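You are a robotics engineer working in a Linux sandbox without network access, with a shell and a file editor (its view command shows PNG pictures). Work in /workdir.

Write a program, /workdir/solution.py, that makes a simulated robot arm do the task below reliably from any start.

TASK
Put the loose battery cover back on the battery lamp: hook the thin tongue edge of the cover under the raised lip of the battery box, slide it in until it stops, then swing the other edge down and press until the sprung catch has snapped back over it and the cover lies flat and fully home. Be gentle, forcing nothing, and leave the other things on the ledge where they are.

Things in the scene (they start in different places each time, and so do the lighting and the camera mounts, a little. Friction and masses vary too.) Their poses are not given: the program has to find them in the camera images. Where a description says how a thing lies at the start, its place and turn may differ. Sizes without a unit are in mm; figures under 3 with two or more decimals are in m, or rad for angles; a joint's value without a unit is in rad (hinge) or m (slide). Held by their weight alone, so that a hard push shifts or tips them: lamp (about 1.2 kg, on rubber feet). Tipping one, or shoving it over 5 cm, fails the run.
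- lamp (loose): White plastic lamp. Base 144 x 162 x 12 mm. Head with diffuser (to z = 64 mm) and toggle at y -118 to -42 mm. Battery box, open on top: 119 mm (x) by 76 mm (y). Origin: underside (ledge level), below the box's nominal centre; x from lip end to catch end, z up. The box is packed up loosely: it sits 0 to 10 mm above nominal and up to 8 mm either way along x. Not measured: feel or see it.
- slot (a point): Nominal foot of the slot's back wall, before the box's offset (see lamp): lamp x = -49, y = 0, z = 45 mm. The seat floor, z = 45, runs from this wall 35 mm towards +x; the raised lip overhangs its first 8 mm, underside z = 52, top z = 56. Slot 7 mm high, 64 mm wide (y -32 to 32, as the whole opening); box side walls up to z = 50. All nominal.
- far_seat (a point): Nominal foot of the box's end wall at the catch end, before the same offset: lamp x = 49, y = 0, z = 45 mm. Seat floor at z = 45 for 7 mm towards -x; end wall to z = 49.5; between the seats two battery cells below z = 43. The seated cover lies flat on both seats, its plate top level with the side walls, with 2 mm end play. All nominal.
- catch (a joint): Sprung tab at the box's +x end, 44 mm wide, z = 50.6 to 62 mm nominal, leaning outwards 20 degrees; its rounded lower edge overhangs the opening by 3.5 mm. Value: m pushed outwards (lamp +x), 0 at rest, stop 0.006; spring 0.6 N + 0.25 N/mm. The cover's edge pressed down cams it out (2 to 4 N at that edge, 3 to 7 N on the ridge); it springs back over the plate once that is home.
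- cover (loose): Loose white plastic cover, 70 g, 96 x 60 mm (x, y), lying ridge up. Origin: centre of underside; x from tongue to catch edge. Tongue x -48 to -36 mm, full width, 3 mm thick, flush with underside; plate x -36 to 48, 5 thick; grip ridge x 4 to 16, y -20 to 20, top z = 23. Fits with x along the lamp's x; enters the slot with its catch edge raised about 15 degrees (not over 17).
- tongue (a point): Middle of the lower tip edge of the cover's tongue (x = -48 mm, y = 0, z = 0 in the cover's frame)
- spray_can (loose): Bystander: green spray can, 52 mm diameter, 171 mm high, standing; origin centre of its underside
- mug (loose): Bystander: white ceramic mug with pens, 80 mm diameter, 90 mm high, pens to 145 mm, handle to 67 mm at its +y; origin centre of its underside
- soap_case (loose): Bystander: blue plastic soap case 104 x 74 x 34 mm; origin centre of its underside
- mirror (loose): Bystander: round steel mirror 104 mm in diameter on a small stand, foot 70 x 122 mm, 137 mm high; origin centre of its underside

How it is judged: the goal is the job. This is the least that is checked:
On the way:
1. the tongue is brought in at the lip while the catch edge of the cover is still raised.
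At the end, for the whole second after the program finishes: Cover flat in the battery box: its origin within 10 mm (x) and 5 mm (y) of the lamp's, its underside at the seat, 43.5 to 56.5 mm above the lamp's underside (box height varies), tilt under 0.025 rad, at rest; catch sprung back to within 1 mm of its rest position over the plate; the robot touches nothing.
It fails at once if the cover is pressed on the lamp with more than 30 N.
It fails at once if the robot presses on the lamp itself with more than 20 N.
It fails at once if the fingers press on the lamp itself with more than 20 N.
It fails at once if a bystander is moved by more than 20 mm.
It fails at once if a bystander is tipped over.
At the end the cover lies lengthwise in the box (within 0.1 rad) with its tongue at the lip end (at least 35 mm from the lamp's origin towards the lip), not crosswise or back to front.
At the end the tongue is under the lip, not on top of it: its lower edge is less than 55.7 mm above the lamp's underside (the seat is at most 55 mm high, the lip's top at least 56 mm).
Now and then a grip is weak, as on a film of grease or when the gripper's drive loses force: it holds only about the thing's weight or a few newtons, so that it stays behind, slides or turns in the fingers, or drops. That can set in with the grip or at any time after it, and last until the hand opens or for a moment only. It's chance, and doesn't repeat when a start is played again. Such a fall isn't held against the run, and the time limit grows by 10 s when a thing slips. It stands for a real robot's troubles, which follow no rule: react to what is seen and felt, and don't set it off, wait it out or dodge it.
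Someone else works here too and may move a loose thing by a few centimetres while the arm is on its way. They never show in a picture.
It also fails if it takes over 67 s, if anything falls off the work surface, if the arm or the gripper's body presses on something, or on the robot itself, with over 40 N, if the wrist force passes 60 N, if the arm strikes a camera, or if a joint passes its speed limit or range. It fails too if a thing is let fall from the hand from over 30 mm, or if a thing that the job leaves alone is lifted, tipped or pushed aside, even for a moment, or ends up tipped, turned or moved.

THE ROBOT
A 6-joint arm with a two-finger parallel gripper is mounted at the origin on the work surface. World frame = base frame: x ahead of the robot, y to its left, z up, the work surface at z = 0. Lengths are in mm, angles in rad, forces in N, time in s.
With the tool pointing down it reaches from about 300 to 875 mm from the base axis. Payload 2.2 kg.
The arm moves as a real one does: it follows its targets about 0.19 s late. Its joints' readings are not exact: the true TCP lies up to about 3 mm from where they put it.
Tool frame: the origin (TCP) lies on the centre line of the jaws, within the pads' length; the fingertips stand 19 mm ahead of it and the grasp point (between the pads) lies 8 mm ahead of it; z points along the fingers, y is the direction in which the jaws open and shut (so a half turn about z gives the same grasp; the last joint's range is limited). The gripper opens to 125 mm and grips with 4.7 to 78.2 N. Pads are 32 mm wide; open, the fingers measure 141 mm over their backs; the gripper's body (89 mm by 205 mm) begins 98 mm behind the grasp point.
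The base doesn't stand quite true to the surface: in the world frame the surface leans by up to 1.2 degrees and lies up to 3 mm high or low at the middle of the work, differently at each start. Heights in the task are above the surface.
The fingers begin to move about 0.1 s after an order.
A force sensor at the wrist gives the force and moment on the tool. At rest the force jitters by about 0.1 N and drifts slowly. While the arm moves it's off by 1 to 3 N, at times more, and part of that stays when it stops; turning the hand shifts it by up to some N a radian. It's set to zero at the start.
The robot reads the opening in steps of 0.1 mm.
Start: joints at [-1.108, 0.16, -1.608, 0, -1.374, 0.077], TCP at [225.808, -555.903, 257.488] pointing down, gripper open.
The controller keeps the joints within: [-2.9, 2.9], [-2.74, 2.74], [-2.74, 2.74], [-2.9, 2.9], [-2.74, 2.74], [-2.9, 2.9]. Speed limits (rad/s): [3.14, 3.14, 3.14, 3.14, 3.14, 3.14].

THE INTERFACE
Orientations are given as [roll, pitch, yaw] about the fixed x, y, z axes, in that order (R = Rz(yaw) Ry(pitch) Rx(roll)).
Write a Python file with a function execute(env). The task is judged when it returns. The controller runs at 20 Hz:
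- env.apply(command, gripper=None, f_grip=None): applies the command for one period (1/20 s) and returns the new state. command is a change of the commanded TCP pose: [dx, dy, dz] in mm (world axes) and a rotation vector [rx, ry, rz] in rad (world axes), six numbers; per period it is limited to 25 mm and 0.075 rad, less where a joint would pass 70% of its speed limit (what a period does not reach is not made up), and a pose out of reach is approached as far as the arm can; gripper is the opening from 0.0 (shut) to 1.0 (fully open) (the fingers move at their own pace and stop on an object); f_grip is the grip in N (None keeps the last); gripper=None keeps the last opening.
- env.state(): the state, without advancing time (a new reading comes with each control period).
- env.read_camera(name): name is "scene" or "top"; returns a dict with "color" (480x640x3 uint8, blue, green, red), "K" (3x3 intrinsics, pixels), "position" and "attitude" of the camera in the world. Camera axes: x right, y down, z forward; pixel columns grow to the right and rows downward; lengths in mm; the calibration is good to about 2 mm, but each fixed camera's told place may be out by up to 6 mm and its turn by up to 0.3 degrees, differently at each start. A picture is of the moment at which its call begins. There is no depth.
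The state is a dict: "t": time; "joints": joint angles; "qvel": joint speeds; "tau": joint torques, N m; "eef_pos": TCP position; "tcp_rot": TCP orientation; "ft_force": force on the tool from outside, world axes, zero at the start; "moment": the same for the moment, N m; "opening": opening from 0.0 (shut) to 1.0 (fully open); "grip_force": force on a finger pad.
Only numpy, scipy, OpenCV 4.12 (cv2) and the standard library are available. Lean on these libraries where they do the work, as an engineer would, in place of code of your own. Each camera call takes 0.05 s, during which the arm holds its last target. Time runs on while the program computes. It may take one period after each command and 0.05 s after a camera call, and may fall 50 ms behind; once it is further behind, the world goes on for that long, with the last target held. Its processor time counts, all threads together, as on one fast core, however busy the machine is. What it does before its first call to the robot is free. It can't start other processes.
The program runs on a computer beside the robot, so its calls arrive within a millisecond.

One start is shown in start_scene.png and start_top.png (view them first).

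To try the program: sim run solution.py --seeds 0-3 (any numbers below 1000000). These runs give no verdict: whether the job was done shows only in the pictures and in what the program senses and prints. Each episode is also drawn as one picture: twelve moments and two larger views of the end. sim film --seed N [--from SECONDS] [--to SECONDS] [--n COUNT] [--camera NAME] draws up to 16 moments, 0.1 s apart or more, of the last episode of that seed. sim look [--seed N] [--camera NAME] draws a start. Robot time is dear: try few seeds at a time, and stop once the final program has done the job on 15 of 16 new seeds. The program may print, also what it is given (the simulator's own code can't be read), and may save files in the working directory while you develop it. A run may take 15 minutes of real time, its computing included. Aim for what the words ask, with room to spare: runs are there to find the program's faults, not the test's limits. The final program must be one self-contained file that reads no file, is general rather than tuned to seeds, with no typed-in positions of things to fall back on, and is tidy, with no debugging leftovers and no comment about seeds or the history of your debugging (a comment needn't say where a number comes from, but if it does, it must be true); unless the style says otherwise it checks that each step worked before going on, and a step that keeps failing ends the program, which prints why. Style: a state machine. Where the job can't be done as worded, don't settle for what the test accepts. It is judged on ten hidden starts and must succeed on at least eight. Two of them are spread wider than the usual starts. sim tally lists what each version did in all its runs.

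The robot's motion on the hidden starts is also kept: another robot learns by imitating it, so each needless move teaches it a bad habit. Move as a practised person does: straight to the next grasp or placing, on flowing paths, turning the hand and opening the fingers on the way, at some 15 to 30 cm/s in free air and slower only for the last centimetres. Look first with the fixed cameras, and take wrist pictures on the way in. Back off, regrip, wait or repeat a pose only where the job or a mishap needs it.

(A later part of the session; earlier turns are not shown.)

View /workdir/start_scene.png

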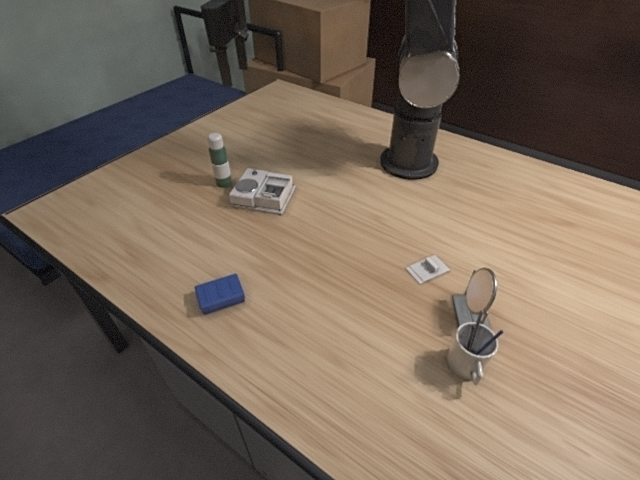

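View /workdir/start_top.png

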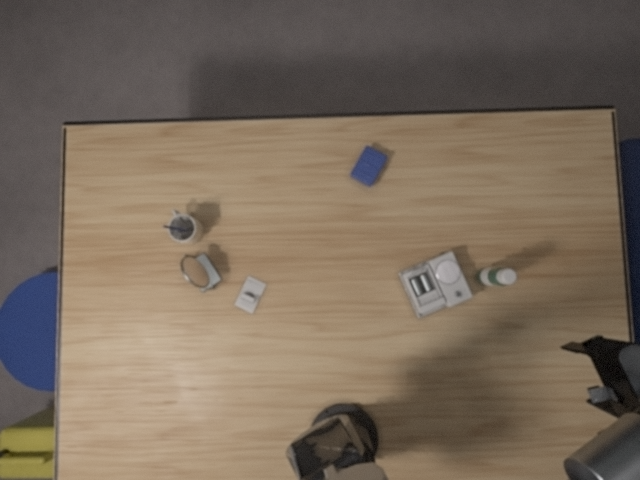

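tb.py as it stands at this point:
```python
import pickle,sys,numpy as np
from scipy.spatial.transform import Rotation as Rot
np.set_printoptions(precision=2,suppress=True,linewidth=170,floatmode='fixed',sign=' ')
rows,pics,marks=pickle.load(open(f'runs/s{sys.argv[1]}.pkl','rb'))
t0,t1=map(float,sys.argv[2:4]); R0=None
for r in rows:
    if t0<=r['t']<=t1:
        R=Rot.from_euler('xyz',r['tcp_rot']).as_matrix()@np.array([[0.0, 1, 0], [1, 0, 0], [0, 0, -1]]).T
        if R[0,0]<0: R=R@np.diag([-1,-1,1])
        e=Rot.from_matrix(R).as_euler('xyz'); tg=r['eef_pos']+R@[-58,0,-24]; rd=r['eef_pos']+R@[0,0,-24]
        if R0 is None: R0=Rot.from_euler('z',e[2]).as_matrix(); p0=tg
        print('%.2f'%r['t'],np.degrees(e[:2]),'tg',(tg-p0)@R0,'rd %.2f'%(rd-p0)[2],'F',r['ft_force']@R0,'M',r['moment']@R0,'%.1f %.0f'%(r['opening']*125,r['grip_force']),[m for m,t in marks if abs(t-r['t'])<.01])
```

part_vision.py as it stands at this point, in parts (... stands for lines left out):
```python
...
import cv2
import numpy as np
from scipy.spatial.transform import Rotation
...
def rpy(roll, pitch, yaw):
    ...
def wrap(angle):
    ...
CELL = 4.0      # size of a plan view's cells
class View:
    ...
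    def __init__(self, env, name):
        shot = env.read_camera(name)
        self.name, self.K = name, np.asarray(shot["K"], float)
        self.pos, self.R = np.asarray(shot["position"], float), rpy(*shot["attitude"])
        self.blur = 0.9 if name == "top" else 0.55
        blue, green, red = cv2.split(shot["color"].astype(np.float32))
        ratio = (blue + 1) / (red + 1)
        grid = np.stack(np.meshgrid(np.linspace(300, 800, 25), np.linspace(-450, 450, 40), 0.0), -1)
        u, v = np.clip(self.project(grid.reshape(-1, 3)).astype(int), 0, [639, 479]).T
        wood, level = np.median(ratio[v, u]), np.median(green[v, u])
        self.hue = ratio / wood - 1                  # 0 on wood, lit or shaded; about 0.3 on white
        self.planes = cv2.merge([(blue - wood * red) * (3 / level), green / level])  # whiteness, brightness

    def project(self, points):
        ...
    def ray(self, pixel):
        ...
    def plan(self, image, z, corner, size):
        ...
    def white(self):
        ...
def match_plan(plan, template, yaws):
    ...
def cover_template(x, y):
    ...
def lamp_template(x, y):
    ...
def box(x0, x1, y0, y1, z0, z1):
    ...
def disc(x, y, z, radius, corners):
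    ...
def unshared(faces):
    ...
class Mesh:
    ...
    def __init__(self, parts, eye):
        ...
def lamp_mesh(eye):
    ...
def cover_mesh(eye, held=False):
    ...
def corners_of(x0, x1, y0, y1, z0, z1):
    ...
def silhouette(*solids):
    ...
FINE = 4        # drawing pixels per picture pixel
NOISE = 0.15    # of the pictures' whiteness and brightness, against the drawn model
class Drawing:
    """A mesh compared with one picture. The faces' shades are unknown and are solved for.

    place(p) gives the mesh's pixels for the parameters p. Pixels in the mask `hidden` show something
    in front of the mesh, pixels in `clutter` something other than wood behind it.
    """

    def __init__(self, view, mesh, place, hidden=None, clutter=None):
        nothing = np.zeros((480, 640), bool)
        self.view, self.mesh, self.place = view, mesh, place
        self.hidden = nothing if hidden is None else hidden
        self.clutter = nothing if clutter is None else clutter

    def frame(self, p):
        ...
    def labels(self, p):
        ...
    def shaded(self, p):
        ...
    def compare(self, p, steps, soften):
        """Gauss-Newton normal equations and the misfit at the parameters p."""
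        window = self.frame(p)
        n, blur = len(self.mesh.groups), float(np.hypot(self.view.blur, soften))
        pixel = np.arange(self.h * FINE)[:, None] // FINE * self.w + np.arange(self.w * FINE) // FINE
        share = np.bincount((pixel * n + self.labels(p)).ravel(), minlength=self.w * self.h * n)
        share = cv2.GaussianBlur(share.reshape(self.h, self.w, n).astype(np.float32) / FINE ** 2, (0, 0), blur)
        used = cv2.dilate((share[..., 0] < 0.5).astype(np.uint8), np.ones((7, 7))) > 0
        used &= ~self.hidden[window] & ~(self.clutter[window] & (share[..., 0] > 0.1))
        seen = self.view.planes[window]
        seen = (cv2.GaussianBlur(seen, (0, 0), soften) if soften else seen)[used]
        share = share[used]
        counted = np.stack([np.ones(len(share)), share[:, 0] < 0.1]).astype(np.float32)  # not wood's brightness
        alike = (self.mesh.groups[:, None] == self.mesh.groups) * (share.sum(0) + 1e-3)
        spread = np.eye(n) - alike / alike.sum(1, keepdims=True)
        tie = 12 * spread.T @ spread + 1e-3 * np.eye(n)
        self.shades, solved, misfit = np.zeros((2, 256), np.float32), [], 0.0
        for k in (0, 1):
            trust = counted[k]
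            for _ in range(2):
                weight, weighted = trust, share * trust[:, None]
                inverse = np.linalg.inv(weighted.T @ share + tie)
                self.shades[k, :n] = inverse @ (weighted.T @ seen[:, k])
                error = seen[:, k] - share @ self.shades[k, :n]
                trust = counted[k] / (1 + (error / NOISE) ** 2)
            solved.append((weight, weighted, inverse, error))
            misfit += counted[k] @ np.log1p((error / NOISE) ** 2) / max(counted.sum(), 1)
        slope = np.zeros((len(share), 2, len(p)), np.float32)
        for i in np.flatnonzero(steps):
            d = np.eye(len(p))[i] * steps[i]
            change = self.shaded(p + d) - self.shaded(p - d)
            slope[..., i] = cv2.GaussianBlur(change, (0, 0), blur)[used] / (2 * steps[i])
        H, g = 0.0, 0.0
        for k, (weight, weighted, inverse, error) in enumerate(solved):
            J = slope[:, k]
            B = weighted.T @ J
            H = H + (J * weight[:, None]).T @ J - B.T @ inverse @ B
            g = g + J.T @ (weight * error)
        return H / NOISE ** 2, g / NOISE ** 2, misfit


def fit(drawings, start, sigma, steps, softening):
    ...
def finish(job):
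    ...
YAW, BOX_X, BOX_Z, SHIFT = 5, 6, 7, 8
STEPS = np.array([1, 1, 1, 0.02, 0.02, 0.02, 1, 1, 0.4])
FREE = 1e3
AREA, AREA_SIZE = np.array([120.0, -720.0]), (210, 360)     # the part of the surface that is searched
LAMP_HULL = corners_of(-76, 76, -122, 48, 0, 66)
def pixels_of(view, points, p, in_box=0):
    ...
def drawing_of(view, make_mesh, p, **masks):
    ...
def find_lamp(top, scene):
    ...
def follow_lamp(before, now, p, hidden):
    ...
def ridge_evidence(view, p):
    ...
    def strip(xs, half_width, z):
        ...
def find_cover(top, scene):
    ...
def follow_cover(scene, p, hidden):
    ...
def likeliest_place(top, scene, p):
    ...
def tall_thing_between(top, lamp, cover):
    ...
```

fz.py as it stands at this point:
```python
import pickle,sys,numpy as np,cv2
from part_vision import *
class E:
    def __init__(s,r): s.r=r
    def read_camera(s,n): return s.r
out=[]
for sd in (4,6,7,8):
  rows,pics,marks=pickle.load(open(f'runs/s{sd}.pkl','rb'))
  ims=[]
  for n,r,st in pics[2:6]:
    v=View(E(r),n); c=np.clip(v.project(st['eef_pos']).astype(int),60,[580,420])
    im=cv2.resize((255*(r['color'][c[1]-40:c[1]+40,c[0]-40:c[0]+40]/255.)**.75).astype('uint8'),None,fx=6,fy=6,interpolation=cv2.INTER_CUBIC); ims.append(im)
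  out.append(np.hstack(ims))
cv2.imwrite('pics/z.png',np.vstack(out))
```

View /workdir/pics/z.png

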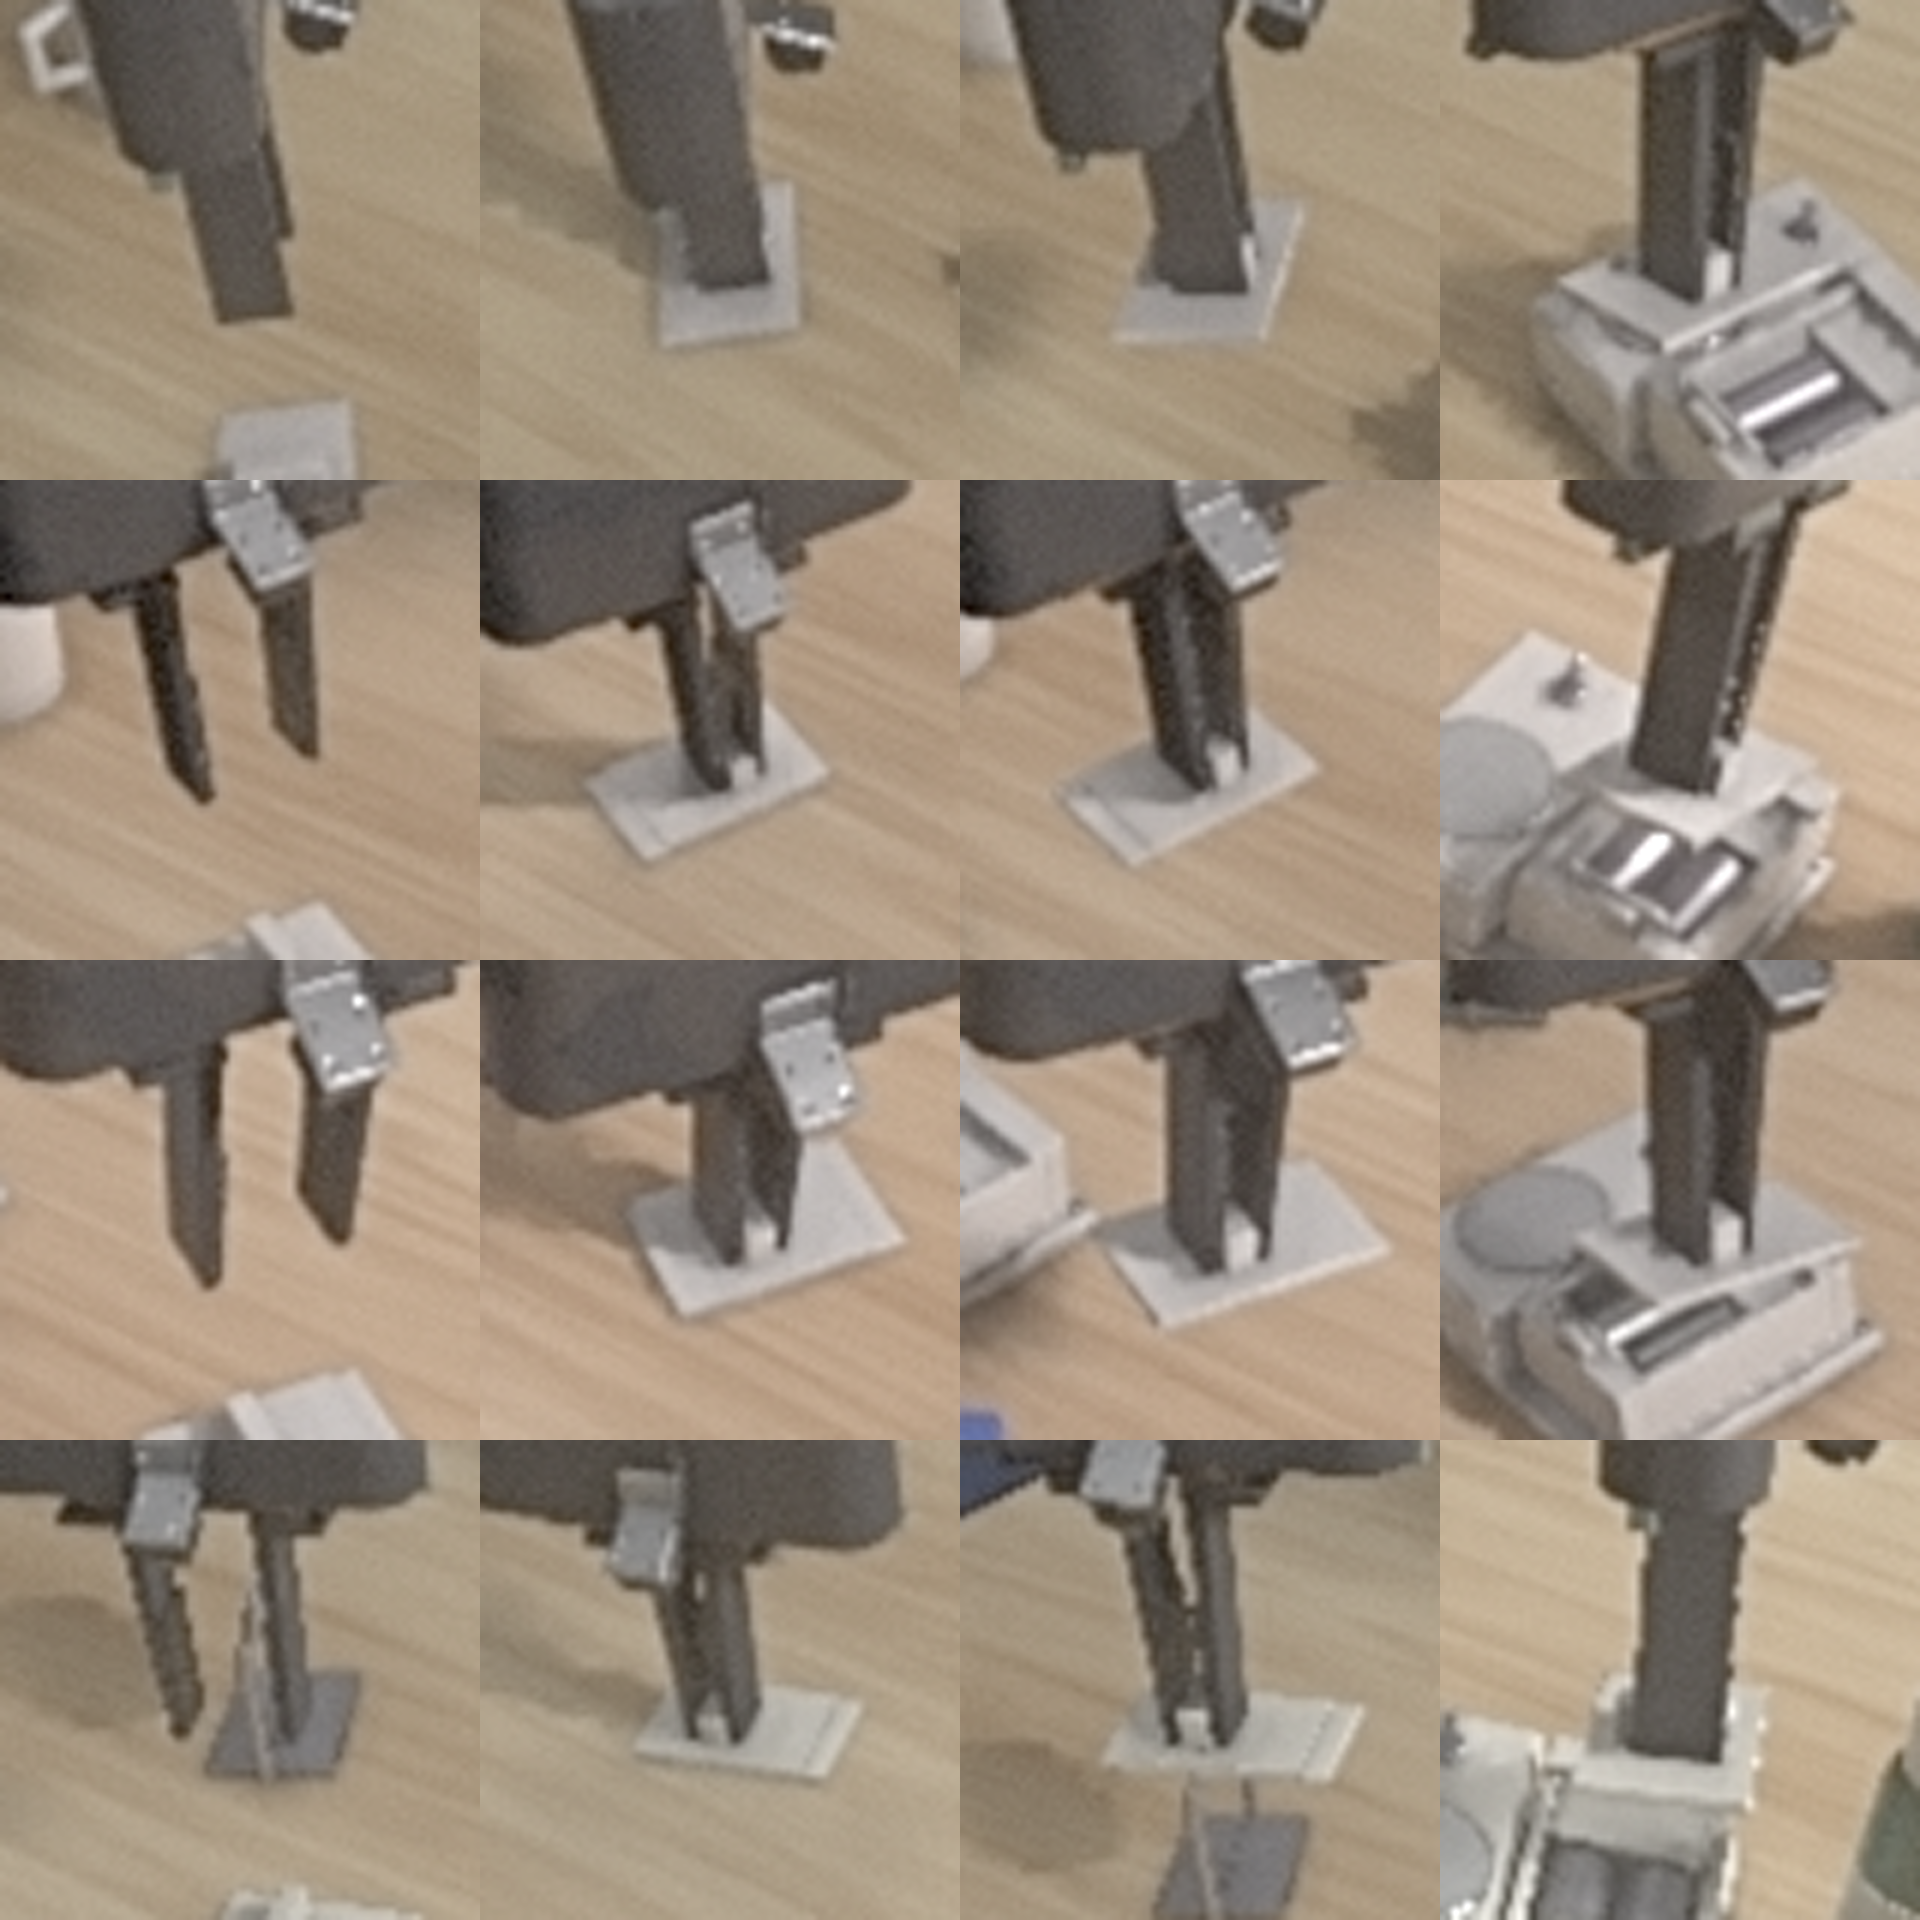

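```bash
cd /workdir; python3 - <<'E'
s=open('part_vision.py').read()
s=s.replace("""        self.planes = cv2.merge([(blue - wood * red) * (3 / level), green / level])  # whiteness, brightness
""","""        whiteness, brightness = (blue - wood * red) * (3 / level), green / level
        self.planes = cv2.merge([whiteness, brightness, np.minimum(brightness, 0.8)])
""")
s=s.replace("def __init__(self, view, mesh, place, hidden=None, clutter=None):","def __init__(self, view, mesh, place, hidden=None, clutter=None, planes=2):")
s=s.replace("self.view, self.mesh, self.place = view, mesh, place","self.view, self.mesh, self.place, self.planes = view, mesh, place, planes")
s=s.replace("""        used &= ~self.hidden[window] & ~(self.clutter[window] & (share[..., 0] > 0.1))
""","""        used &= ~self.hidden[window]
""")
s=s.replace("""        counted = np.stack([np.ones(len(share)), share[:, 0] < 0.1]).astype(np.float32)  # not wood's brightness
""","""        within = share[:, 0] < 0.1      # the background's brightness is unknown, but it is not as dark as a finger
        counted = np.stack([within | ~self.clutter[window][used], within, ~within][:self.planes]).astype(np.float32)
""")
s=s.replace("np.zeros((2, 256), np.float32), [], 0.0\n        for k in (0, 1):","np.zeros((self.planes, 256), np.float32), [], 0.0\n        for k in range(self.planes):")
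s=s.replace("np.zeros((len(share), 2, len(p))","np.zeros((len(share), self.planes, len(p))")
open('part_vision.py','w').write(s)
E
cat > ff.py <<'E'
import pickle,sys,re
from part_vision import *
np.set_printoptions(precision=2,suppress=True,linewidth=170)
class E:
    def __init__(s,r): s.r=r
    def read_camera(s,n): return s.r[n] if isinstance(s.r,dict) and n in s.r else s.r
GRASP=np.array([10.,0,24]); M=np.array([[0.0, 1, 0], [1, 0, 0], [0, 0, -1]])
BODY = np.vstack([corners_of(-104, 104, -14, 14, 92, 200), corners_of(-86, 86, -30, 30, 85, 200)]); STUB=corners_of(-20, 20, -75, 75, 85, 150)
def finger(side,gap,S):
    t0,t1,w0,w1,inn,z0=S
    f=box(0,1,-1,1,0,1); out=[]
    for g,c in f:
        c=np.array(c,float); top=c[:,2]
        c=np.c_[gap/2+inn+c[:,0]*(t0+(t1-t0)*top),c[:,1]*(w0+(w1-w0)*top),5+z0+top*110]
        out.append((None,c*[side,side,1]+[10,0,0]))
    return out
def hmesh(eye,gap,S,cover):
    tongue, plate = box(-48, -36, -30, 30, 0, 3), box(-36, 48, -30, 30, 0, 5)
    flat = tongue + plate if eye[0] > -36 else plate + tongue
    up=[(1,finger(-1,gap,S)),(0,box(4,16,-20,20,5,23) if cover else []),(1,finger(1,gap,S))]
    return Mesh([(0,flat if cover else [])]+(up if eye[0]>10 else up[::-1]),eye)
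felt={3:(-32.23,-1.88,5.67,-2.75),4:(-25.37,1.24,-.19,0),5:(-38.98,.2,-.52,0),6:(-38.85,-1.46,6.91,0),7:(-32.42,-3.6,.51,0),8:(-36.02,1.19,5.08,0)}
runs={}
for sd in felt:
    rows,pics,marks=pickle.load(open(f'runs/s{sd}.pkl','rb'))
    top,sc=View(E(pics[0][1]),'top'),View(E(pics[1][1]),'scene')
    l,c=finish(find_lamp(top,sc)),finish(find_cover(top,sc))
    st=pics[3][2]; R=rpy(*st['tcp_rot'])@M.T
    sw=np.diag([-1.,-1,1]) if R[:2,0]@[np.cos(c[5]),np.sin(c[5])]<0 else np.eye(3)
    t=[t for m,t in marks if m=='align'][0]; k=[i for i,r in enumerate(rows) if r['t']>t+.4 and np.linalg.norm(r['moment'][:2]-rows[i-8]['moment'][:2])>.3 and (r['ft_force']@rpy(0,0,l[5]))[1]>.6][0]
    runs[sd]=(l,c,sw,[(View(E(r),'scene'),st) for n,r,st in pics[2:7]],rows[k-1],rows)
S=np.array([5,12,16,16,0,0.])
def setup(sd,i,S):
    l,c,sw,looks,_,_=runs[sd]; v,st=looks[i]; pos=st['eef_pos']; rot=rpy(*st['tcp_rot'])@M.T@sw; bz=felt[sd][2]
    eye=(v.pos-pos)@rot+GRASP; gap=st['opening']*125; cov=i in(1,2,3); sh=(c if i<3 else l)[8]
    mesh=hmesh(eye,gap,S,cov)
    def place(q):
        m=hmesh(eye,gap,q[3:],cov) if np.any(q[3:]!=S) else mesh
        if len(m.points)!=len(mesh.points): m=mesh
        loc=m.points+np.outer(m.part==0,[0,q[2],-.3])-GRASP
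        return v.project(loc@rot.T+pos-[q[0],q[1],bz])+[sh,0]
    hid=silhouette(*[v.project(s@rot.T+pos-[0,0,bz])+[sh,0] for s in(BODY,STUB)])
    return Drawing(v,mesh,place,hidden=hid,clutter=silhouette(pixels_of(v,LAMP_HULL,l)),planes=3)
Q={}
for it in range(5):
    Hs=np.diag([.1,.1,.1,.1,1,.1]);gs=np.zeros(6)
    for sd in felt:
        for i in range(5):
            d=setup(sd,i,S); q0=np.r_[Q.get((sd,i),np.zeros(3)),S]
            q,mf=finish(fit([d],q0,[8,8,8*(i in(1,2,3))]+[0]*6,np.ones(9),[2.5,2,1.5,1,.5,0,0] if it==0 else [0,0])); Q[sd,i]=q[:3]
            if i in(1,2):
                H,g,_=d.compare(q,np.ones(9)*.7,0); A=np.linalg.inv(H[:3,:3]+np.eye(3)*.01); Hs+=H[3:,3:]-H[3:,:3]@A@H[:3,3:]; gs+=g[3:]-H[3:,:3]@A@g[:3]
    if it<4: S=S+1.3*np.linalg.solve(Hs,gs); print(S)
for sd in felt:
    l,c,sw,looks,st,rows=runs[sd]; rot=rpy(*st['tcp_rot'])@M.T@sw; print('seed',sd,'shift',c[8].round(2),l[8].round(2),'landz',felt[sd][1])
    for i in range(5):
        q=Q[sd,i]; y0=q[2] if i in(1,2,3) else Q[sd,1][2]
        corner=st['eef_pos']+rot@(np.array([-48,-30+y0,0])-GRASP)-[q[0],q[1],0]
        t=looks[i][1]['t']; k=np.argmin([abs(r['t']-t) for r in rows]); v=(rows[min(k+1,len(rows)-1)]['eef_pos']-rows[k-1]['eef_pos'])/(rows[min(k+1,len(rows)-1)]['t']-rows[k-1]['t'])
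        print('  ',i,q,'wall err %.1f'%(((corner-l[:3]-rpy(*l[3:6])@[0,0,45+l[7]])@rpy(0,0,l[5]))[1]+32),'v',v.round())
E
OPENBLAS_NUM_THREADS=1 python3 ff.py
```

```text
Traceback (most recent call last):
  File "/workdir/ff.py", line 30, in <module>
    t=[t for m,t in marks if m=='align'][0]; k=[i for i,r in enumerate(rows) if r['t']>t+.4 and np.linalg.norm(r['moment'][:2]-rows[i-8]['moment'][:2])>.3 and (r['ft_force']@rpy(0,0,l[5]))[1]>.6][0]
                                               ~~~~~~~~~~~~~~~~~~~~~~~~~~~~~~~~~~~~~~~~~~~~~~~~~~~~~~~~~~~~~~~~~~~~~~~~~~~~~~~~~~~~~~~~~~~~~~~~~~~~~~~~~~~~~~~~~~~~~~~~~~~~~~~~~~~~~~~~~~~~~~~~~~~~^^^
IndexError: list index out of range
```

```bash
cd /workdir; python3 - <<'E'
s=open('ff.py').read()
a=s.index("k=[i for i,r in enumerate(rows) if r['t']>t+.4"); b=s.index("\n",a)
s=s[:a]+"k=[i for i in range(1,len(rows)) if rows[i]['t']>t+.2 and rows[i]['cmd'][:3]@rpy(0,0,l[5])[:,1]>.8][0]-2"+s[b:]
open('ff.py','w').write(s)
E
OPENBLAS_NUM_THREADS=1 python3 ff.py; python3 tb.py 4 6.5 10.2
```

```text
[ 6.62 11.58 15.89 15.59 -0.1   0.93]
[ 7.43 11.19 16.06 15.35 -0.24  1.17]
[ 7.83 10.72 16.06 15.22 -0.35  1.33]
[ 8.02 10.57 16.07 15.24 -0.44  1.3 ]
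seed 3 shift 1.47 1.15 landz -1.88
   0 [2.42 2.04 0.  ] wall err -2.0 v [  31.   64. -212.]
   1 [-0.39 -0.23 -3.56] wall err 0.1 v [-3. -1. -0.]
   2 [ 0.09  2.88 -0.73] wall err -0.2 v [ -61. -229.   24.]
   3 [ 0.38  3.5  -1.01] wall err -1.1 v [ -42. -175.  -31.]
   4 [1.33 4.97 0.  ] wall err -5.0 v [-8.  2. 29.]
seed 4 shift -1.0 -0.15 landz 1.24
   0 [ 6.21 -0.99  0.  ] wall err 4.6 v [  67.   62. -204.]
   1 [ 1.61 -1.94 -1.82] wall err 7.2 v [-3. -2. -0.]
   2 [ 3.17 -0.87 -2.42] wall err 5.0 v [-61. 238.  23.]
   3 [ 4.66  0.22 -3.23] wall err 2.7 v [-45. 194. -20.]
   4 [ 6.   -0.94  0.  ] wall err 4.6 v [-5. -1. 29.]
seed 5 shift -1.09 -2.54 landz 0.2
   0 [2.27 1.09 0.  ] wall err -11.9 v [  19.   55. -207.]
   1 [-3.31  2.42 -4.15] wall err -12.1 v [-1. -1.  1.]
   2 [ 1.46 -2.18  3.11] wall err -1.4 v [  14. -123.   35.]
   3 [ 1.7  -1.71  3.99] wall err -1.0 v [  3. -80. -39.]
   4 [ 2.8  -0.04  0.  ] wall err -10.9 v [-5.  3. 29.]
seed 6 shift -0.68 -0.21 landz -1.46
   0 [3.41 5.31 0.  ] wall err -7.6 v [  56.   78. -206.]
   1 [ 0.46  2.57 -0.88] wall err -4.5 v [-4.  1. -0.]
   2 [ 1.98  4.31 -0.95] wall err -6.5 v [-15.  57.  22.]
   3 [ 3.96 -0.02  1.11] wall err -0.4 v [ -4.  39. -18.]
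   4 [ 7.7  -0.43  0.  ] wall err -2.3 v [-5. -3. 29.]
seed 7 shift 1.85 1.63 landz -3.6
   0 [3.66 0.16 0.  ] wall err -1.2 v [  28.   63. -213.]
   1 [ 2.07  0.23 -0.88] wall err -0.9 v [-2.  1. -0.]
   2 [ 2.25  0.46 -1.32] wall err -1.6 v [   8. -263.   24.]
   3 [ 1.73  0.55 -1.1 ] wall err -1.4 v [  10. -198.  -31.]
   4 [2.51 1.08 0.  ] wall err -1.8 v [-5.  1. 29.]
seed 8 shift -0.85 -0.37 landz 1.19
   0 [0.3 2.1 0. ] wall err -6.2 v [  80.   80. -198.]
   1 [-2.52 -0.06 -5.55] wall err -4.9 v [-3.  1.  0.]
   2 [-0.2   1.44 -6.14] wall err -6.3 v [-22. 148.  28.]
   3 [-1.81 -0.42 -3.16] wall err -2.0 v [  -5.   -1. -154.]
   4 [-0.39 -1.69  0.  ] wall err -2.7 v [-5. -3. 29.]
6.53 [ 3.34 -7.17] tg [ 0.00  0.00  0.00] rd 7.24 F [ 1.74  0.14 -2.38] M [-0.12  0.22  0.00] 11.7 60 []
6.58 [ 3.73 -7.91] tg [ 0.26 17.78 -0.63] rd 7.35 F [-0.68  1.46 -1.98] M [-0.10  0.26  0.00] 11.7 60 []
6.63 [ 4.13 -8.63] tg [ 0.67 35.83 -1.30] rd 7.40 F [ 0.12  1.23 -1.46] M [-0.01  0.29 -0.01] 11.7 60 []
6.68 [ 4.48 -9.33] tg [ 1.11 52.99 -1.96] rd 7.44 F [-1.94  1.18 -1.48] M [-0.00  0.35  0.02] 11.7 60 []
6.73 [  4.81 -10.01] tg [ 1.75 69.26 -2.63] rd 7.46 F [-1.05  4.63 -1.59] M [ 0.01  0.35 -0.00] 11.7 60 []
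6.78 [  5.15 -10.67] tg [ 2.55 84.79 -3.39] rd 7.35 F [-0.96  1.82 -4.09] M [ 0.06  0.38  0.02] 11.7 60 []
6.83 [  5.48 -11.30] tg [ 3.42 99.26 -4.35] rd 7.01 F [ 0.63  2.54 -1.84] M [ 0.08  0.41  0.02] 11.7 60 []
6.88 [  5.79 -11.87] tg [  4.29 112.45  -5.59] rd 6.34 F [ 0.55  3.90 -0.80] M [ 0.11  0.43  0.03] 11.7 60 ['land']
6.98 [  6.33 -12.78] tg [  5.52 134.57  -8.70] rd 4.13 F [ 2.07  3.64 -0.97] M [ 0.24  0.47  0.04] 11.7 60 []
7.03 [  6.56 -13.07] tg [  5.88 142.07 -10.15] rd 2.97 F [-0.50  2.97 -1.58] M [ 0.22  0.53  0.04] 11.7 60 []
7.08 [  6.73 -13.41] tg [  6.99 147.46 -11.45] rd 2.00 F [-0.41  1.66 -2.25] M [ 0.06  0.47 -0.00] 11.7 60 []
7.13 [  6.91 -13.71] tg [  8.10 152.76 -13.16] rd 0.59 F [ 0.22  2.16 -1.54] M [ 0.17  0.47  0.02] 11.7 60 []
7.18 [  7.05 -13.93] tg [  8.78 156.96 -15.56] rd -1.60 F [ 0.11  2.50 -1.04] M [ 0.17  0.46  0.03] 11.7 60 []
7.23 [  7.13 -14.08] tg [  8.98 159.69 -18.30] rd -4.19 F [-1.08  2.16 -1.34] M [ 0.17  0.55  0.04] 11.7 60 []
7.28 [  7.20 -14.21] tg [  9.46 161.42 -21.11] rd -6.86 F [ 0.37  2.56 -0.79] M [ 0.17  0.50  0.04] 11.7 60 []
7.33 [  7.25 -14.34] tg [ 10.13 162.24 -24.24] rd -9.88 F [ 0.75  2.70 -0.47] M [ 0.15  0.48  0.02] 11.7 60 []
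7.38 [  7.23 -14.40] tg [ 10.33 162.43 -27.96] rd -13.54 F [-0.36  1.75 -1.21] M [ 0.13  0.47  0.03] 11.7 60 []
7.43 [  7.16 -14.37] tg [  9.88 162.36 -31.96] rd -17.56 F [-0.25  2.50 -1.84] M [ 0.12  0.50  0.01] 11.7 60 []
7.48 [  7.08 -14.31] tg [  9.15 162.22 -35.71] rd -21.37 F [-0.76  1.90 -1.34] M [ 0.13  0.52  0.01] 11.7 60 []
7.53 [  7.01 -14.26] tg [  8.56 162.08 -38.67] rd -24.38 F [-0.21  2.27 -1.88] M [ 0.12  0.54  0.01] 11.7 60 []
7.58 [  6.97 -14.26] tg [  8.39 161.99 -40.62] rd -26.33 F [-0.80  2.01 -2.03] M [ 0.11  0.54  0.03] 11.7 60 []
7.63 [  6.96 -14.29] tg [  8.61 161.99 -41.73] rd -27.41 F [-0.41  2.42 -1.76] M [ 0.11  0.54  0.02] 11.7 60 []
7.68 [  6.97 -14.34] tg [  8.98 162.03 -42.37] rd -28.00 F [ 0.03  1.99 -1.57] M [ 0.11  0.52  0.02] 11.7 60 []
7.73 [  6.98 -14.38] tg [  9.28 162.09 -42.80] rd -28.39 F [-0.17  1.94 -1.26] M [ 0.11  0.50  0.02] 11.7 60 []
7.78 [  6.98 -14.41] tg [  9.44 162.11 -43.11] rd -28.68 F [-0.40  1.98 -0.28] M [ 0.11  0.59  0.01] 11.7 60 []
7.83 [  6.99 -14.44] tg [  9.66 162.14 -43.31] rd -28.84 F [-0.37  1.99  0.39] M [ 0.09  0.62  0.02] 11.7 60 ['align']
7.88 [  7.00 -14.47] tg [  9.87 162.15 -43.48] rd -28.99 F [ 0.03  1.94  1.81] M [ 0.10  0.69  0.01] 11.7 60 []
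7.93 [  7.00 -14.48] tg [  9.94 162.16 -43.64] rd -29.14 F [-0.99  2.46  2.56] M [ 0.09  0.70  0.01] 11.7 60 []
7.98 [  7.00 -14.48] tg [  9.93 162.17 -43.64] rd -29.14 F [-0.84  2.40  2.54] M [ 0.06  0.72 -0.00] 11.7 60 []
8.03 [  6.99 -14.49] tg [  9.91 162.18 -43.65] rd -29.14 F [-0.82  2.42  2.87] M [ 0.08  0.69  0.01] 11.7 60 []
8.08 [  6.99 -14.49] tg [  9.88 162.17 -43.70] rd -29.18 F [-0.77  2.19  2.82] M [ 0.09  0.65  0.01] 11.7 60 []
8.13 [  6.98 -14.50] tg [  9.84 162.16 -43.74] rd -29.22 F [-0.56  2.29  3.03] M [ 0.11  0.62  0.02] 11.7 60 []
8.18 [  6.98 -14.51] tg [  9.78 162.13 -43.85] rd -29.32 F [-0.42  2.26  3.55] M [ 0.14  0.58  0.03] 11.7 60 []
8.23 [  6.98 -14.52] tg [  9.74 162.11 -43.93] rd -29.38 F [-0.03  2.64  4.34] M [ 0.19  0.50  0.02] 11.7 60 []
8.28 [  6.98 -14.54] tg [  9.66 162.10 -43.92] rd -29.36 F [ 0.21  3.01  4.33] M [ 0.26  0.40  0.02] 11.7 60 []
8.33 [  7.01 -14.56] tg [  9.61 162.02 -43.86] rd -29.28 F [ 0.59  3.88  3.78] M [ 0.38  0.27  0.03] 11.7 60 []
8.38 [  7.04 -14.56] tg [  9.45 161.76 -43.82] rd -29.24 F [ 0.61  3.35  3.41] M [ 0.36  0.21  0.04] 11.7 60 []
8.43 [  7.02 -14.55] tg [  9.21 161.38 -43.85] rd -29.28 F [ 0.27  2.50  3.69] M [ 0.23  0.29  0.02] 11.7 60 []
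8.48 [  6.99 -14.54] tg [  9.29 161.41 -43.97] rd -29.41 F [-0.46  2.08  5.02] M [ 0.04  0.37  0.01] 11.7 60 []
8.53 [  6.78 -14.53] tg [  9.36 161.42 -44.25] rd -29.69 F [-0.97  1.53  5.58] M [-0.05  0.44  0.01] 11.7 60 []
8.58 [  6.43 -14.52] tg [  9.46 161.49 -44.45] rd -29.91 F [-1.17  0.84  5.76] M [-0.12  0.53  0.01] 11.7 60 []
8.63 [  5.94 -14.50] tg [  9.55 161.52 -44.75] rd -30.23 F [-1.33  0.53  6.02] M [-0.21  0.58  0.00] 11.8 60 []
8.68 [  5.31 -14.48] tg [  9.64 161.54 -45.13] rd -30.62 F [-0.82  0.70  6.67] M [-0.28  0.62 -0.01] 11.8 60 []
8.73 [  4.57 -14.47] tg [  9.73 161.56 -45.56] rd -31.07 F [-1.08  0.64  7.07] M [-0.34  0.69 -0.01] 11.8 60 []
8.78 [  3.77 -14.46] tg [  9.83 161.58 -46.04] rd -31.56 F [-0.90  0.84  8.37] M [-0.42  0.74 -0.01] 11.8 60 []
8.83 [  2.94 -14.45] tg [  9.90 161.59 -46.55] rd -32.07 F [-1.53  0.75  8.21] M [-0.52  0.81 -0.01] 11.8 60 []
8.88 [  2.15 -14.44] tg [ 10.01 161.67 -47.02] rd -32.56 F [-1.50  0.54  9.62] M [-0.53  0.87 -0.01] 11.8 61 []
8.93 [  1.46 -14.44] tg [ 10.15 161.78 -47.42] rd -32.96 F [-1.31  0.68  9.95] M [-0.55  0.94 -0.01] 11.8 61 ['slide']
8.98 [  0.89 -14.44] tg [ 10.25 161.89 -47.74] rd -33.28 F [-1.66  0.50 10.34] M [-0.53  0.96 -0.03] 11.8 61 []
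9.03 [  0.48 -14.44] tg [ 10.33 161.94 -47.88] rd -33.41 F [-1.97  0.19 10.95] M [-0.59  1.01 -0.04] 11.8 61 []
9.08 [  0.22 -14.47] tg [ 10.27 161.97 -47.88] rd -33.39 F [-1.46 -0.35 10.45] M [-0.67  0.80 -0.03] 11.8 61 []
9.13 [  0.07 -14.51] tg [ 10.18 162.03 -47.68] rd -33.14 F [-0.08 -1.28  8.15] M [-0.83  0.44 -0.02] 11.7 61 []
9.18 [ -0.01 -14.55] tg [ 10.02 162.13 -47.56] rd -32.99 F [ 0.56 -1.15  6.48] M [-0.91  0.19 -0.02] 11.7 61 []
9.23 [ -0.06 -14.51] tg [  9.36 162.50 -47.41] rd -32.88 F [ 0.82 -1.48  4.46] M [-0.69  0.28 -0.02] 11.7 61 []
9.28 [ -0.09 -14.45] tg [  8.44 163.14 -47.09] rd -32.62 F [ 0.37 -0.82  1.46] M [-0.55  0.42 -0.01] 11.7 60 []
9.33 [ -0.09 -14.39] tg [  7.39 163.73 -46.93] rd -32.52 F [-0.01  0.12  1.01] M [-0.30  0.46 -0.02] 11.7 60 []
9.38 [ -0.10 -14.35] tg [  6.29 164.43 -46.77] rd -32.39 F [-0.56  0.59 -0.21] M [-0.19  0.50 -0.02] 11.7 60 []
9.43 [ -0.11 -14.32] tg [  5.25 165.08 -46.56] rd -32.22 F [-0.95  1.16 -1.38] M [-0.11  0.53 -0.04] 11.7 60 []
9.48 [ -0.11 -14.30] tg [  4.37 165.67 -46.33] rd -32.00 F [-0.46  0.47 -1.07] M [-0.15  0.56 -0.04] 11.7 60 []
9.53 [ -0.11 -14.31] tg [  3.66 166.18 -46.01] rd -31.67 F [-0.85 -0.02 -0.92] M [-0.27  0.61 -0.05] 11.7 60 []
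9.58 [ -0.11 -14.32] tg [  3.07 166.60 -45.71] rd -31.36 F [-0.76 -0.46 -0.91] M [-0.35  0.61 -0.05] 11.7 60 []
9.63 [ -0.11 -14.35] tg [  2.57 166.98 -45.45] rd -31.07 F [-0.54 -0.38 -1.19] M [-0.42  0.62 -0.05] 11.7 60 []
9.68 [ -0.11 -14.37] tg [  2.01 167.37 -45.25] rd -30.86 F [-0.82 -0.70 -0.93] M [-0.45  0.63 -0.06] 11.7 60 []
9.73 [ -0.11 -14.38] tg [  1.41 167.78 -45.12] rd -30.71 F [-1.11 -0.90 -1.17] M [-0.47  0.64 -0.05] 11.7 60 []
9.78 [ -0.10 -14.38] tg [  0.77 168.18 -45.04] rd -30.63 F [-0.95 -0.89 -1.02] M [-0.46  0.65 -0.05] 11.7 60 []
9.83 [ -0.09 -14.39] tg [  0.16 168.57 -44.99] rd -30.57 F [-0.73 -0.83 -1.39] M [-0.45  0.64 -0.06] 11.7 60 []
9.88 [ -0.09 -14.39] tg [ -0.45 168.92 -44.96] rd -30.55 F [-1.53 -0.75 -0.84] M [-0.43  0.64 -0.04] 11.7 60 []
9.93 [ -0.08 -14.39] tg [ -1.01 169.26 -44.95] rd -30.53 F [-0.87 -0.69 -1.14] M [-0.38  0.62 -0.04] 11.7 60 []
9.98 [ -0.07 -14.39] tg [ -1.54 169.55 -44.94] rd -30.53 F [-0.88 -0.83 -0.95] M [-0.34  0.59 -0.04] 11.7 60 []
10.03 [ -0.07 -14.39] tg [ -2.02 169.82 -44.96] rd -30.55 F [-1.25 -0.03 -1.54] M [-0.26  0.59 -0.04] 11.7 60 []
10.08 [ -0.06 -14.39] tg [ -2.46 170.04 -44.98] rd -30.56 F [-1.11  0.66 -1.53] M [-0.20  0.56 -0.02] 11.7 60 []
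10.13 [ -0.05 -14.39] tg [ -2.79 170.24 -45.01] rd -30.59 F [-0.87  0.40 -1.32] M [-0.18  0.56 -0.03] 11.7 60 []
10.18 [ -0.03 -14.41] tg [ -3.03 170.37 -45.05] rd -30.62 F [-0.79  0.61 -1.08] M [-0.16  0.54 -0.03] 11.7 60 []
```

```bash
cd /workdir; cat > er.py <<'E'
import pickle,numpy as np,sys
from scipy.spatial.transform import Rotation as Rot
np.set_printoptions(precision=1,suppress=True,linewidth=170,floatmode='fixed',sign=' ')
LAGS = np.array([0.115, 0.142, 0.184, 0.275])
for sd in sys.argv[1:]:
    rows,pics,marks=pickle.load(open(f'runs/s{sd}.pkl','rb')); s0=pics[0][2]
    T=[0];C=[np.zeros(6)];R=Rot.from_euler('xyz',s0['tcp_rot']); print('seed',sd,s0['eef_pos']); m=dict(marks)
    for i,r in enumerate(rows):
        T+=[r['t']-.05+1e-6,r['t']];C+=[C[-1],C[-1]+r['cmd']];R=Rot.from_rotvec(r['cmd'][3:])*R
        pr=np.array([np.interp(r['t']-LAGS,T,c).mean() for c in np.transpose(C)])
        e=r['eef_pos']-s0['eef_pos']-pr[:3]; er=(Rot.from_euler('xyz',r['tcp_rot'])*R.inv()).as_rotvec()+(C[-1]-pr)[3:]
        if (i%3==0 and m['land']-.8<r['t']<m['align']+.1) or (i%6==0 and r['t']<m['grasp']+.5): print('%.2f'%r['t'],e,er*1000,r['cmd'][:3])
E
python3 er.py 4 6
```

```text
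seed 4 [ 224.3 -551.1  251.8]
0.43 [-0.0 -0.0 -0.0] [ 0.0  0.1 -0.0] [ 0.3  0.3  0.0]
0.73 [ 0.5 -2.1  2.9] [-4.7 -1.0 -0.7] [ 3.6  3.4 -0.2]
1.03 [ 2.2 -3.8  5.6] [-9.5 -2.6  0.9] [ 6.4  6.3 -0.4]
1.33 [ 2.4 -4.3  6.0] [-10.7  -2.4   1.7] [ 8.9  8.3 -0.2]
1.63 [ 2.4 -4.6  6.2] [-11.0  -3.1   1.9] [10.4  9.7 -0.1]
1.93 [ 1.7 -4.4  6.3] [-10.8  -3.8   2.2] [11.0 10.1 -0.1]
2.23 [ 0.9 -4.2  5.6] [-9.8 -3.6  2.4] [ 10.6   9.6   0.0]
2.53 [ 1.7 -4.5  5.3] [-10.1  -6.9   2.5] [ 9.0  8.3 -4.0]
2.83 [ 1.1 -3.8  4.6] [-8.3 -6.1  2.4] [  6.7   6.0 -10.7]
3.13 [ 0.4 -3.4  4.5] [-7.3 -4.1  2.3] [  3.7   3.3 -10.9]
3.48 [-0.1 -3.8  5.4] [-7.4 -2.8  1.6] [ 0.5  0.2 -5.2]
3.78 [ 2.2 -5.3  6.7] [-8.8 -7.5 -0.3] [-0.2  0.1 -5.5]
4.08 [ 1.1 -5.0  5.8] [-8.5 -5.0 -0.0] [ 0.0  0.1 -0.7]
6.28 [ 2.9 -5.4  8.4] [-12.5  -5.7   1.9] [-3.1 14.4 -0.1]
6.43 [ 3.3 -6.4  9.0] [-14.5  -4.6  -7.5] [-3.1 14.6 -0.2]
6.58 [ 3.2 -5.0  9.4] [-13.8  -1.8  -8.0] [-2.7 13.0 -0.1]
6.73 [ 3.0 -5.4  9.8] [-13.9   2.0  -2.0] [-2.1 10.3 -0.9]
6.88 [ 2.7 -5.5  9.9] [-12.6   4.2   2.3] [-1.3  6.4 -1.5]
7.08 [ 2.1 -5.3  9.7] [-9.4  5.2  5.3] [-0.2  1.8 -3.3]
7.23 [ 2.3 -4.5 10.0] [-7.4  3.4  4.4] [-0.0 -0.1 -3.1]
7.38 [ 3.0 -4.7 10.2] [-6.9  1.7  1.5] [-0.0 -0.1 -2.0]
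7.53 [ 1.4 -5.3  7.2] [-8.4  5.8 -2.2] [ 0.1  0.0 -0.3]
7.68 [ 1.7 -5.2  6.6] [-8.5  5.1 -2.5] [ 0.1  0.0 -0.2]
7.83 [ 2.0 -4.9  6.6] [-8.7  4.3 -2.3] [ 0.0 -0.0 -0.3]
seed 6 [ 226.5 -555.3  257.3]
0.42 [-0.0 -0.1  0.1] [-0.1 -0.0 -0.1] [ 0.3  0.3  0.0]
0.72 [-0.2 -0.8  1.5] [-2.4  0.5 -3.0] [ 3.3  4.2 -0.2]
1.02 [ 0.2  0.1  0.7] [-1.6  1.6 -2.0] [ 6.0  7.3  0.0]
1.32 [ 0.2 -0.2  1.2] [-2.2  1.8 -1.4] [ 8.0  9.8 -0.0]
1.62 [ 0.3 -0.6  1.5] [-2.6  1.6 -0.4] [ 9.2 11.3 -0.1]
1.92 [ 0.2 -1.0  1.7] [-2.7  1.2  0.8] [ 9.4 11.5 -0.0]
2.22 [-1.2 -0.5  0.9] [-1.5  2.2  2.1] [ 8.7 10.4 -2.3]
2.52 [-0.7 -1.0  0.5] [-2.1 -0.0  3.4] [ 6.8  8.3 -9.6]
2.82 [ 0.6 -1.3  2.2] [-1.9 -1.6  4.3] [  4.2   5.3 -11.8]
3.17 [-0.6 -0.8  2.6] [-0.6  1.7  5.6] [ 1.3  1.6 -7.1]
3.47 [-0.3 -1.2  1.3] [-0.3  1.3  1.8] [-0.0 -0.0 -4.9]
3.77 [-0.6 -0.8  0.3] [ 0.3  2.4 -0.1] [ 0.0 -0.0 -2.6]
4.07 [-0.4 -0.5  0.9] [ 0.6  2.0 -0.3] [ 0.0 -0.0 -0.7]
8.37 [-0.3 -0.8  2.1] [-1.0 -1.7 -1.3] [-0.9  5.3 -0.0]
8.52 [-0.4 -0.9  2.1] [-1.1 -1.6 -1.6] [-0.8  4.6 -0.0]
8.67 [-0.5 -1.0  2.1] [-1.3 -1.6 -2.0] [-0.6  3.8 -0.0]
8.82 [-0.6 -1.1  2.1] [-1.4 -1.6 -2.3] [-0.5  2.9 -0.0]
8.97 [-0.5 -1.2  2.1] [-1.3 -1.9 -2.6] [-0.3  2.0 -1.2]
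9.12 [-0.3 -1.1  2.5] [-0.7 -2.9 -2.8] [-0.2  1.1 -1.9]
9.32 [-0.0 -0.7  2.3] [ 0.4 -3.9 -2.3] [-0.1  0.2 -3.5]
9.47 [-0.3 -0.7  0.7] [ 0.3 -3.1 -1.5] [-0.0 -0.0 -2.9]
9.62 [-1.1 -0.9 -0.2] [-0.2 -1.0 -0.8] [ 0.1  0.0 -1.6]
9.77 [-1.2 -0.8  0.0] [ 0.1 -0.7 -0.1] [ 0.1 -0.0 -0.4]
9.92 [-0.6 -0.5  0.6] [ 0.5 -2.2  0.2] [ 0.0 -0.0 -0.5]
10.07 [-0.4 -0.5  0.6] [ 0.7 -2.7  0.2] [-0.0 -0.0 -0.5]
10.22 [-0.6 -0.4  0.3] [ 0.6 -2.5  0.5] [-0.0 -0.0 -0.5]
10.37 [-0.6 -0.5  0.3] [ 0.4 -2.4  0.6] [ 0.0 -0.0 -0.5]
10.52 [-0.6 -0.4  0.3] [ 0.4 -2.5  0.6] [ 0.0 -0.0 -0.5]
```

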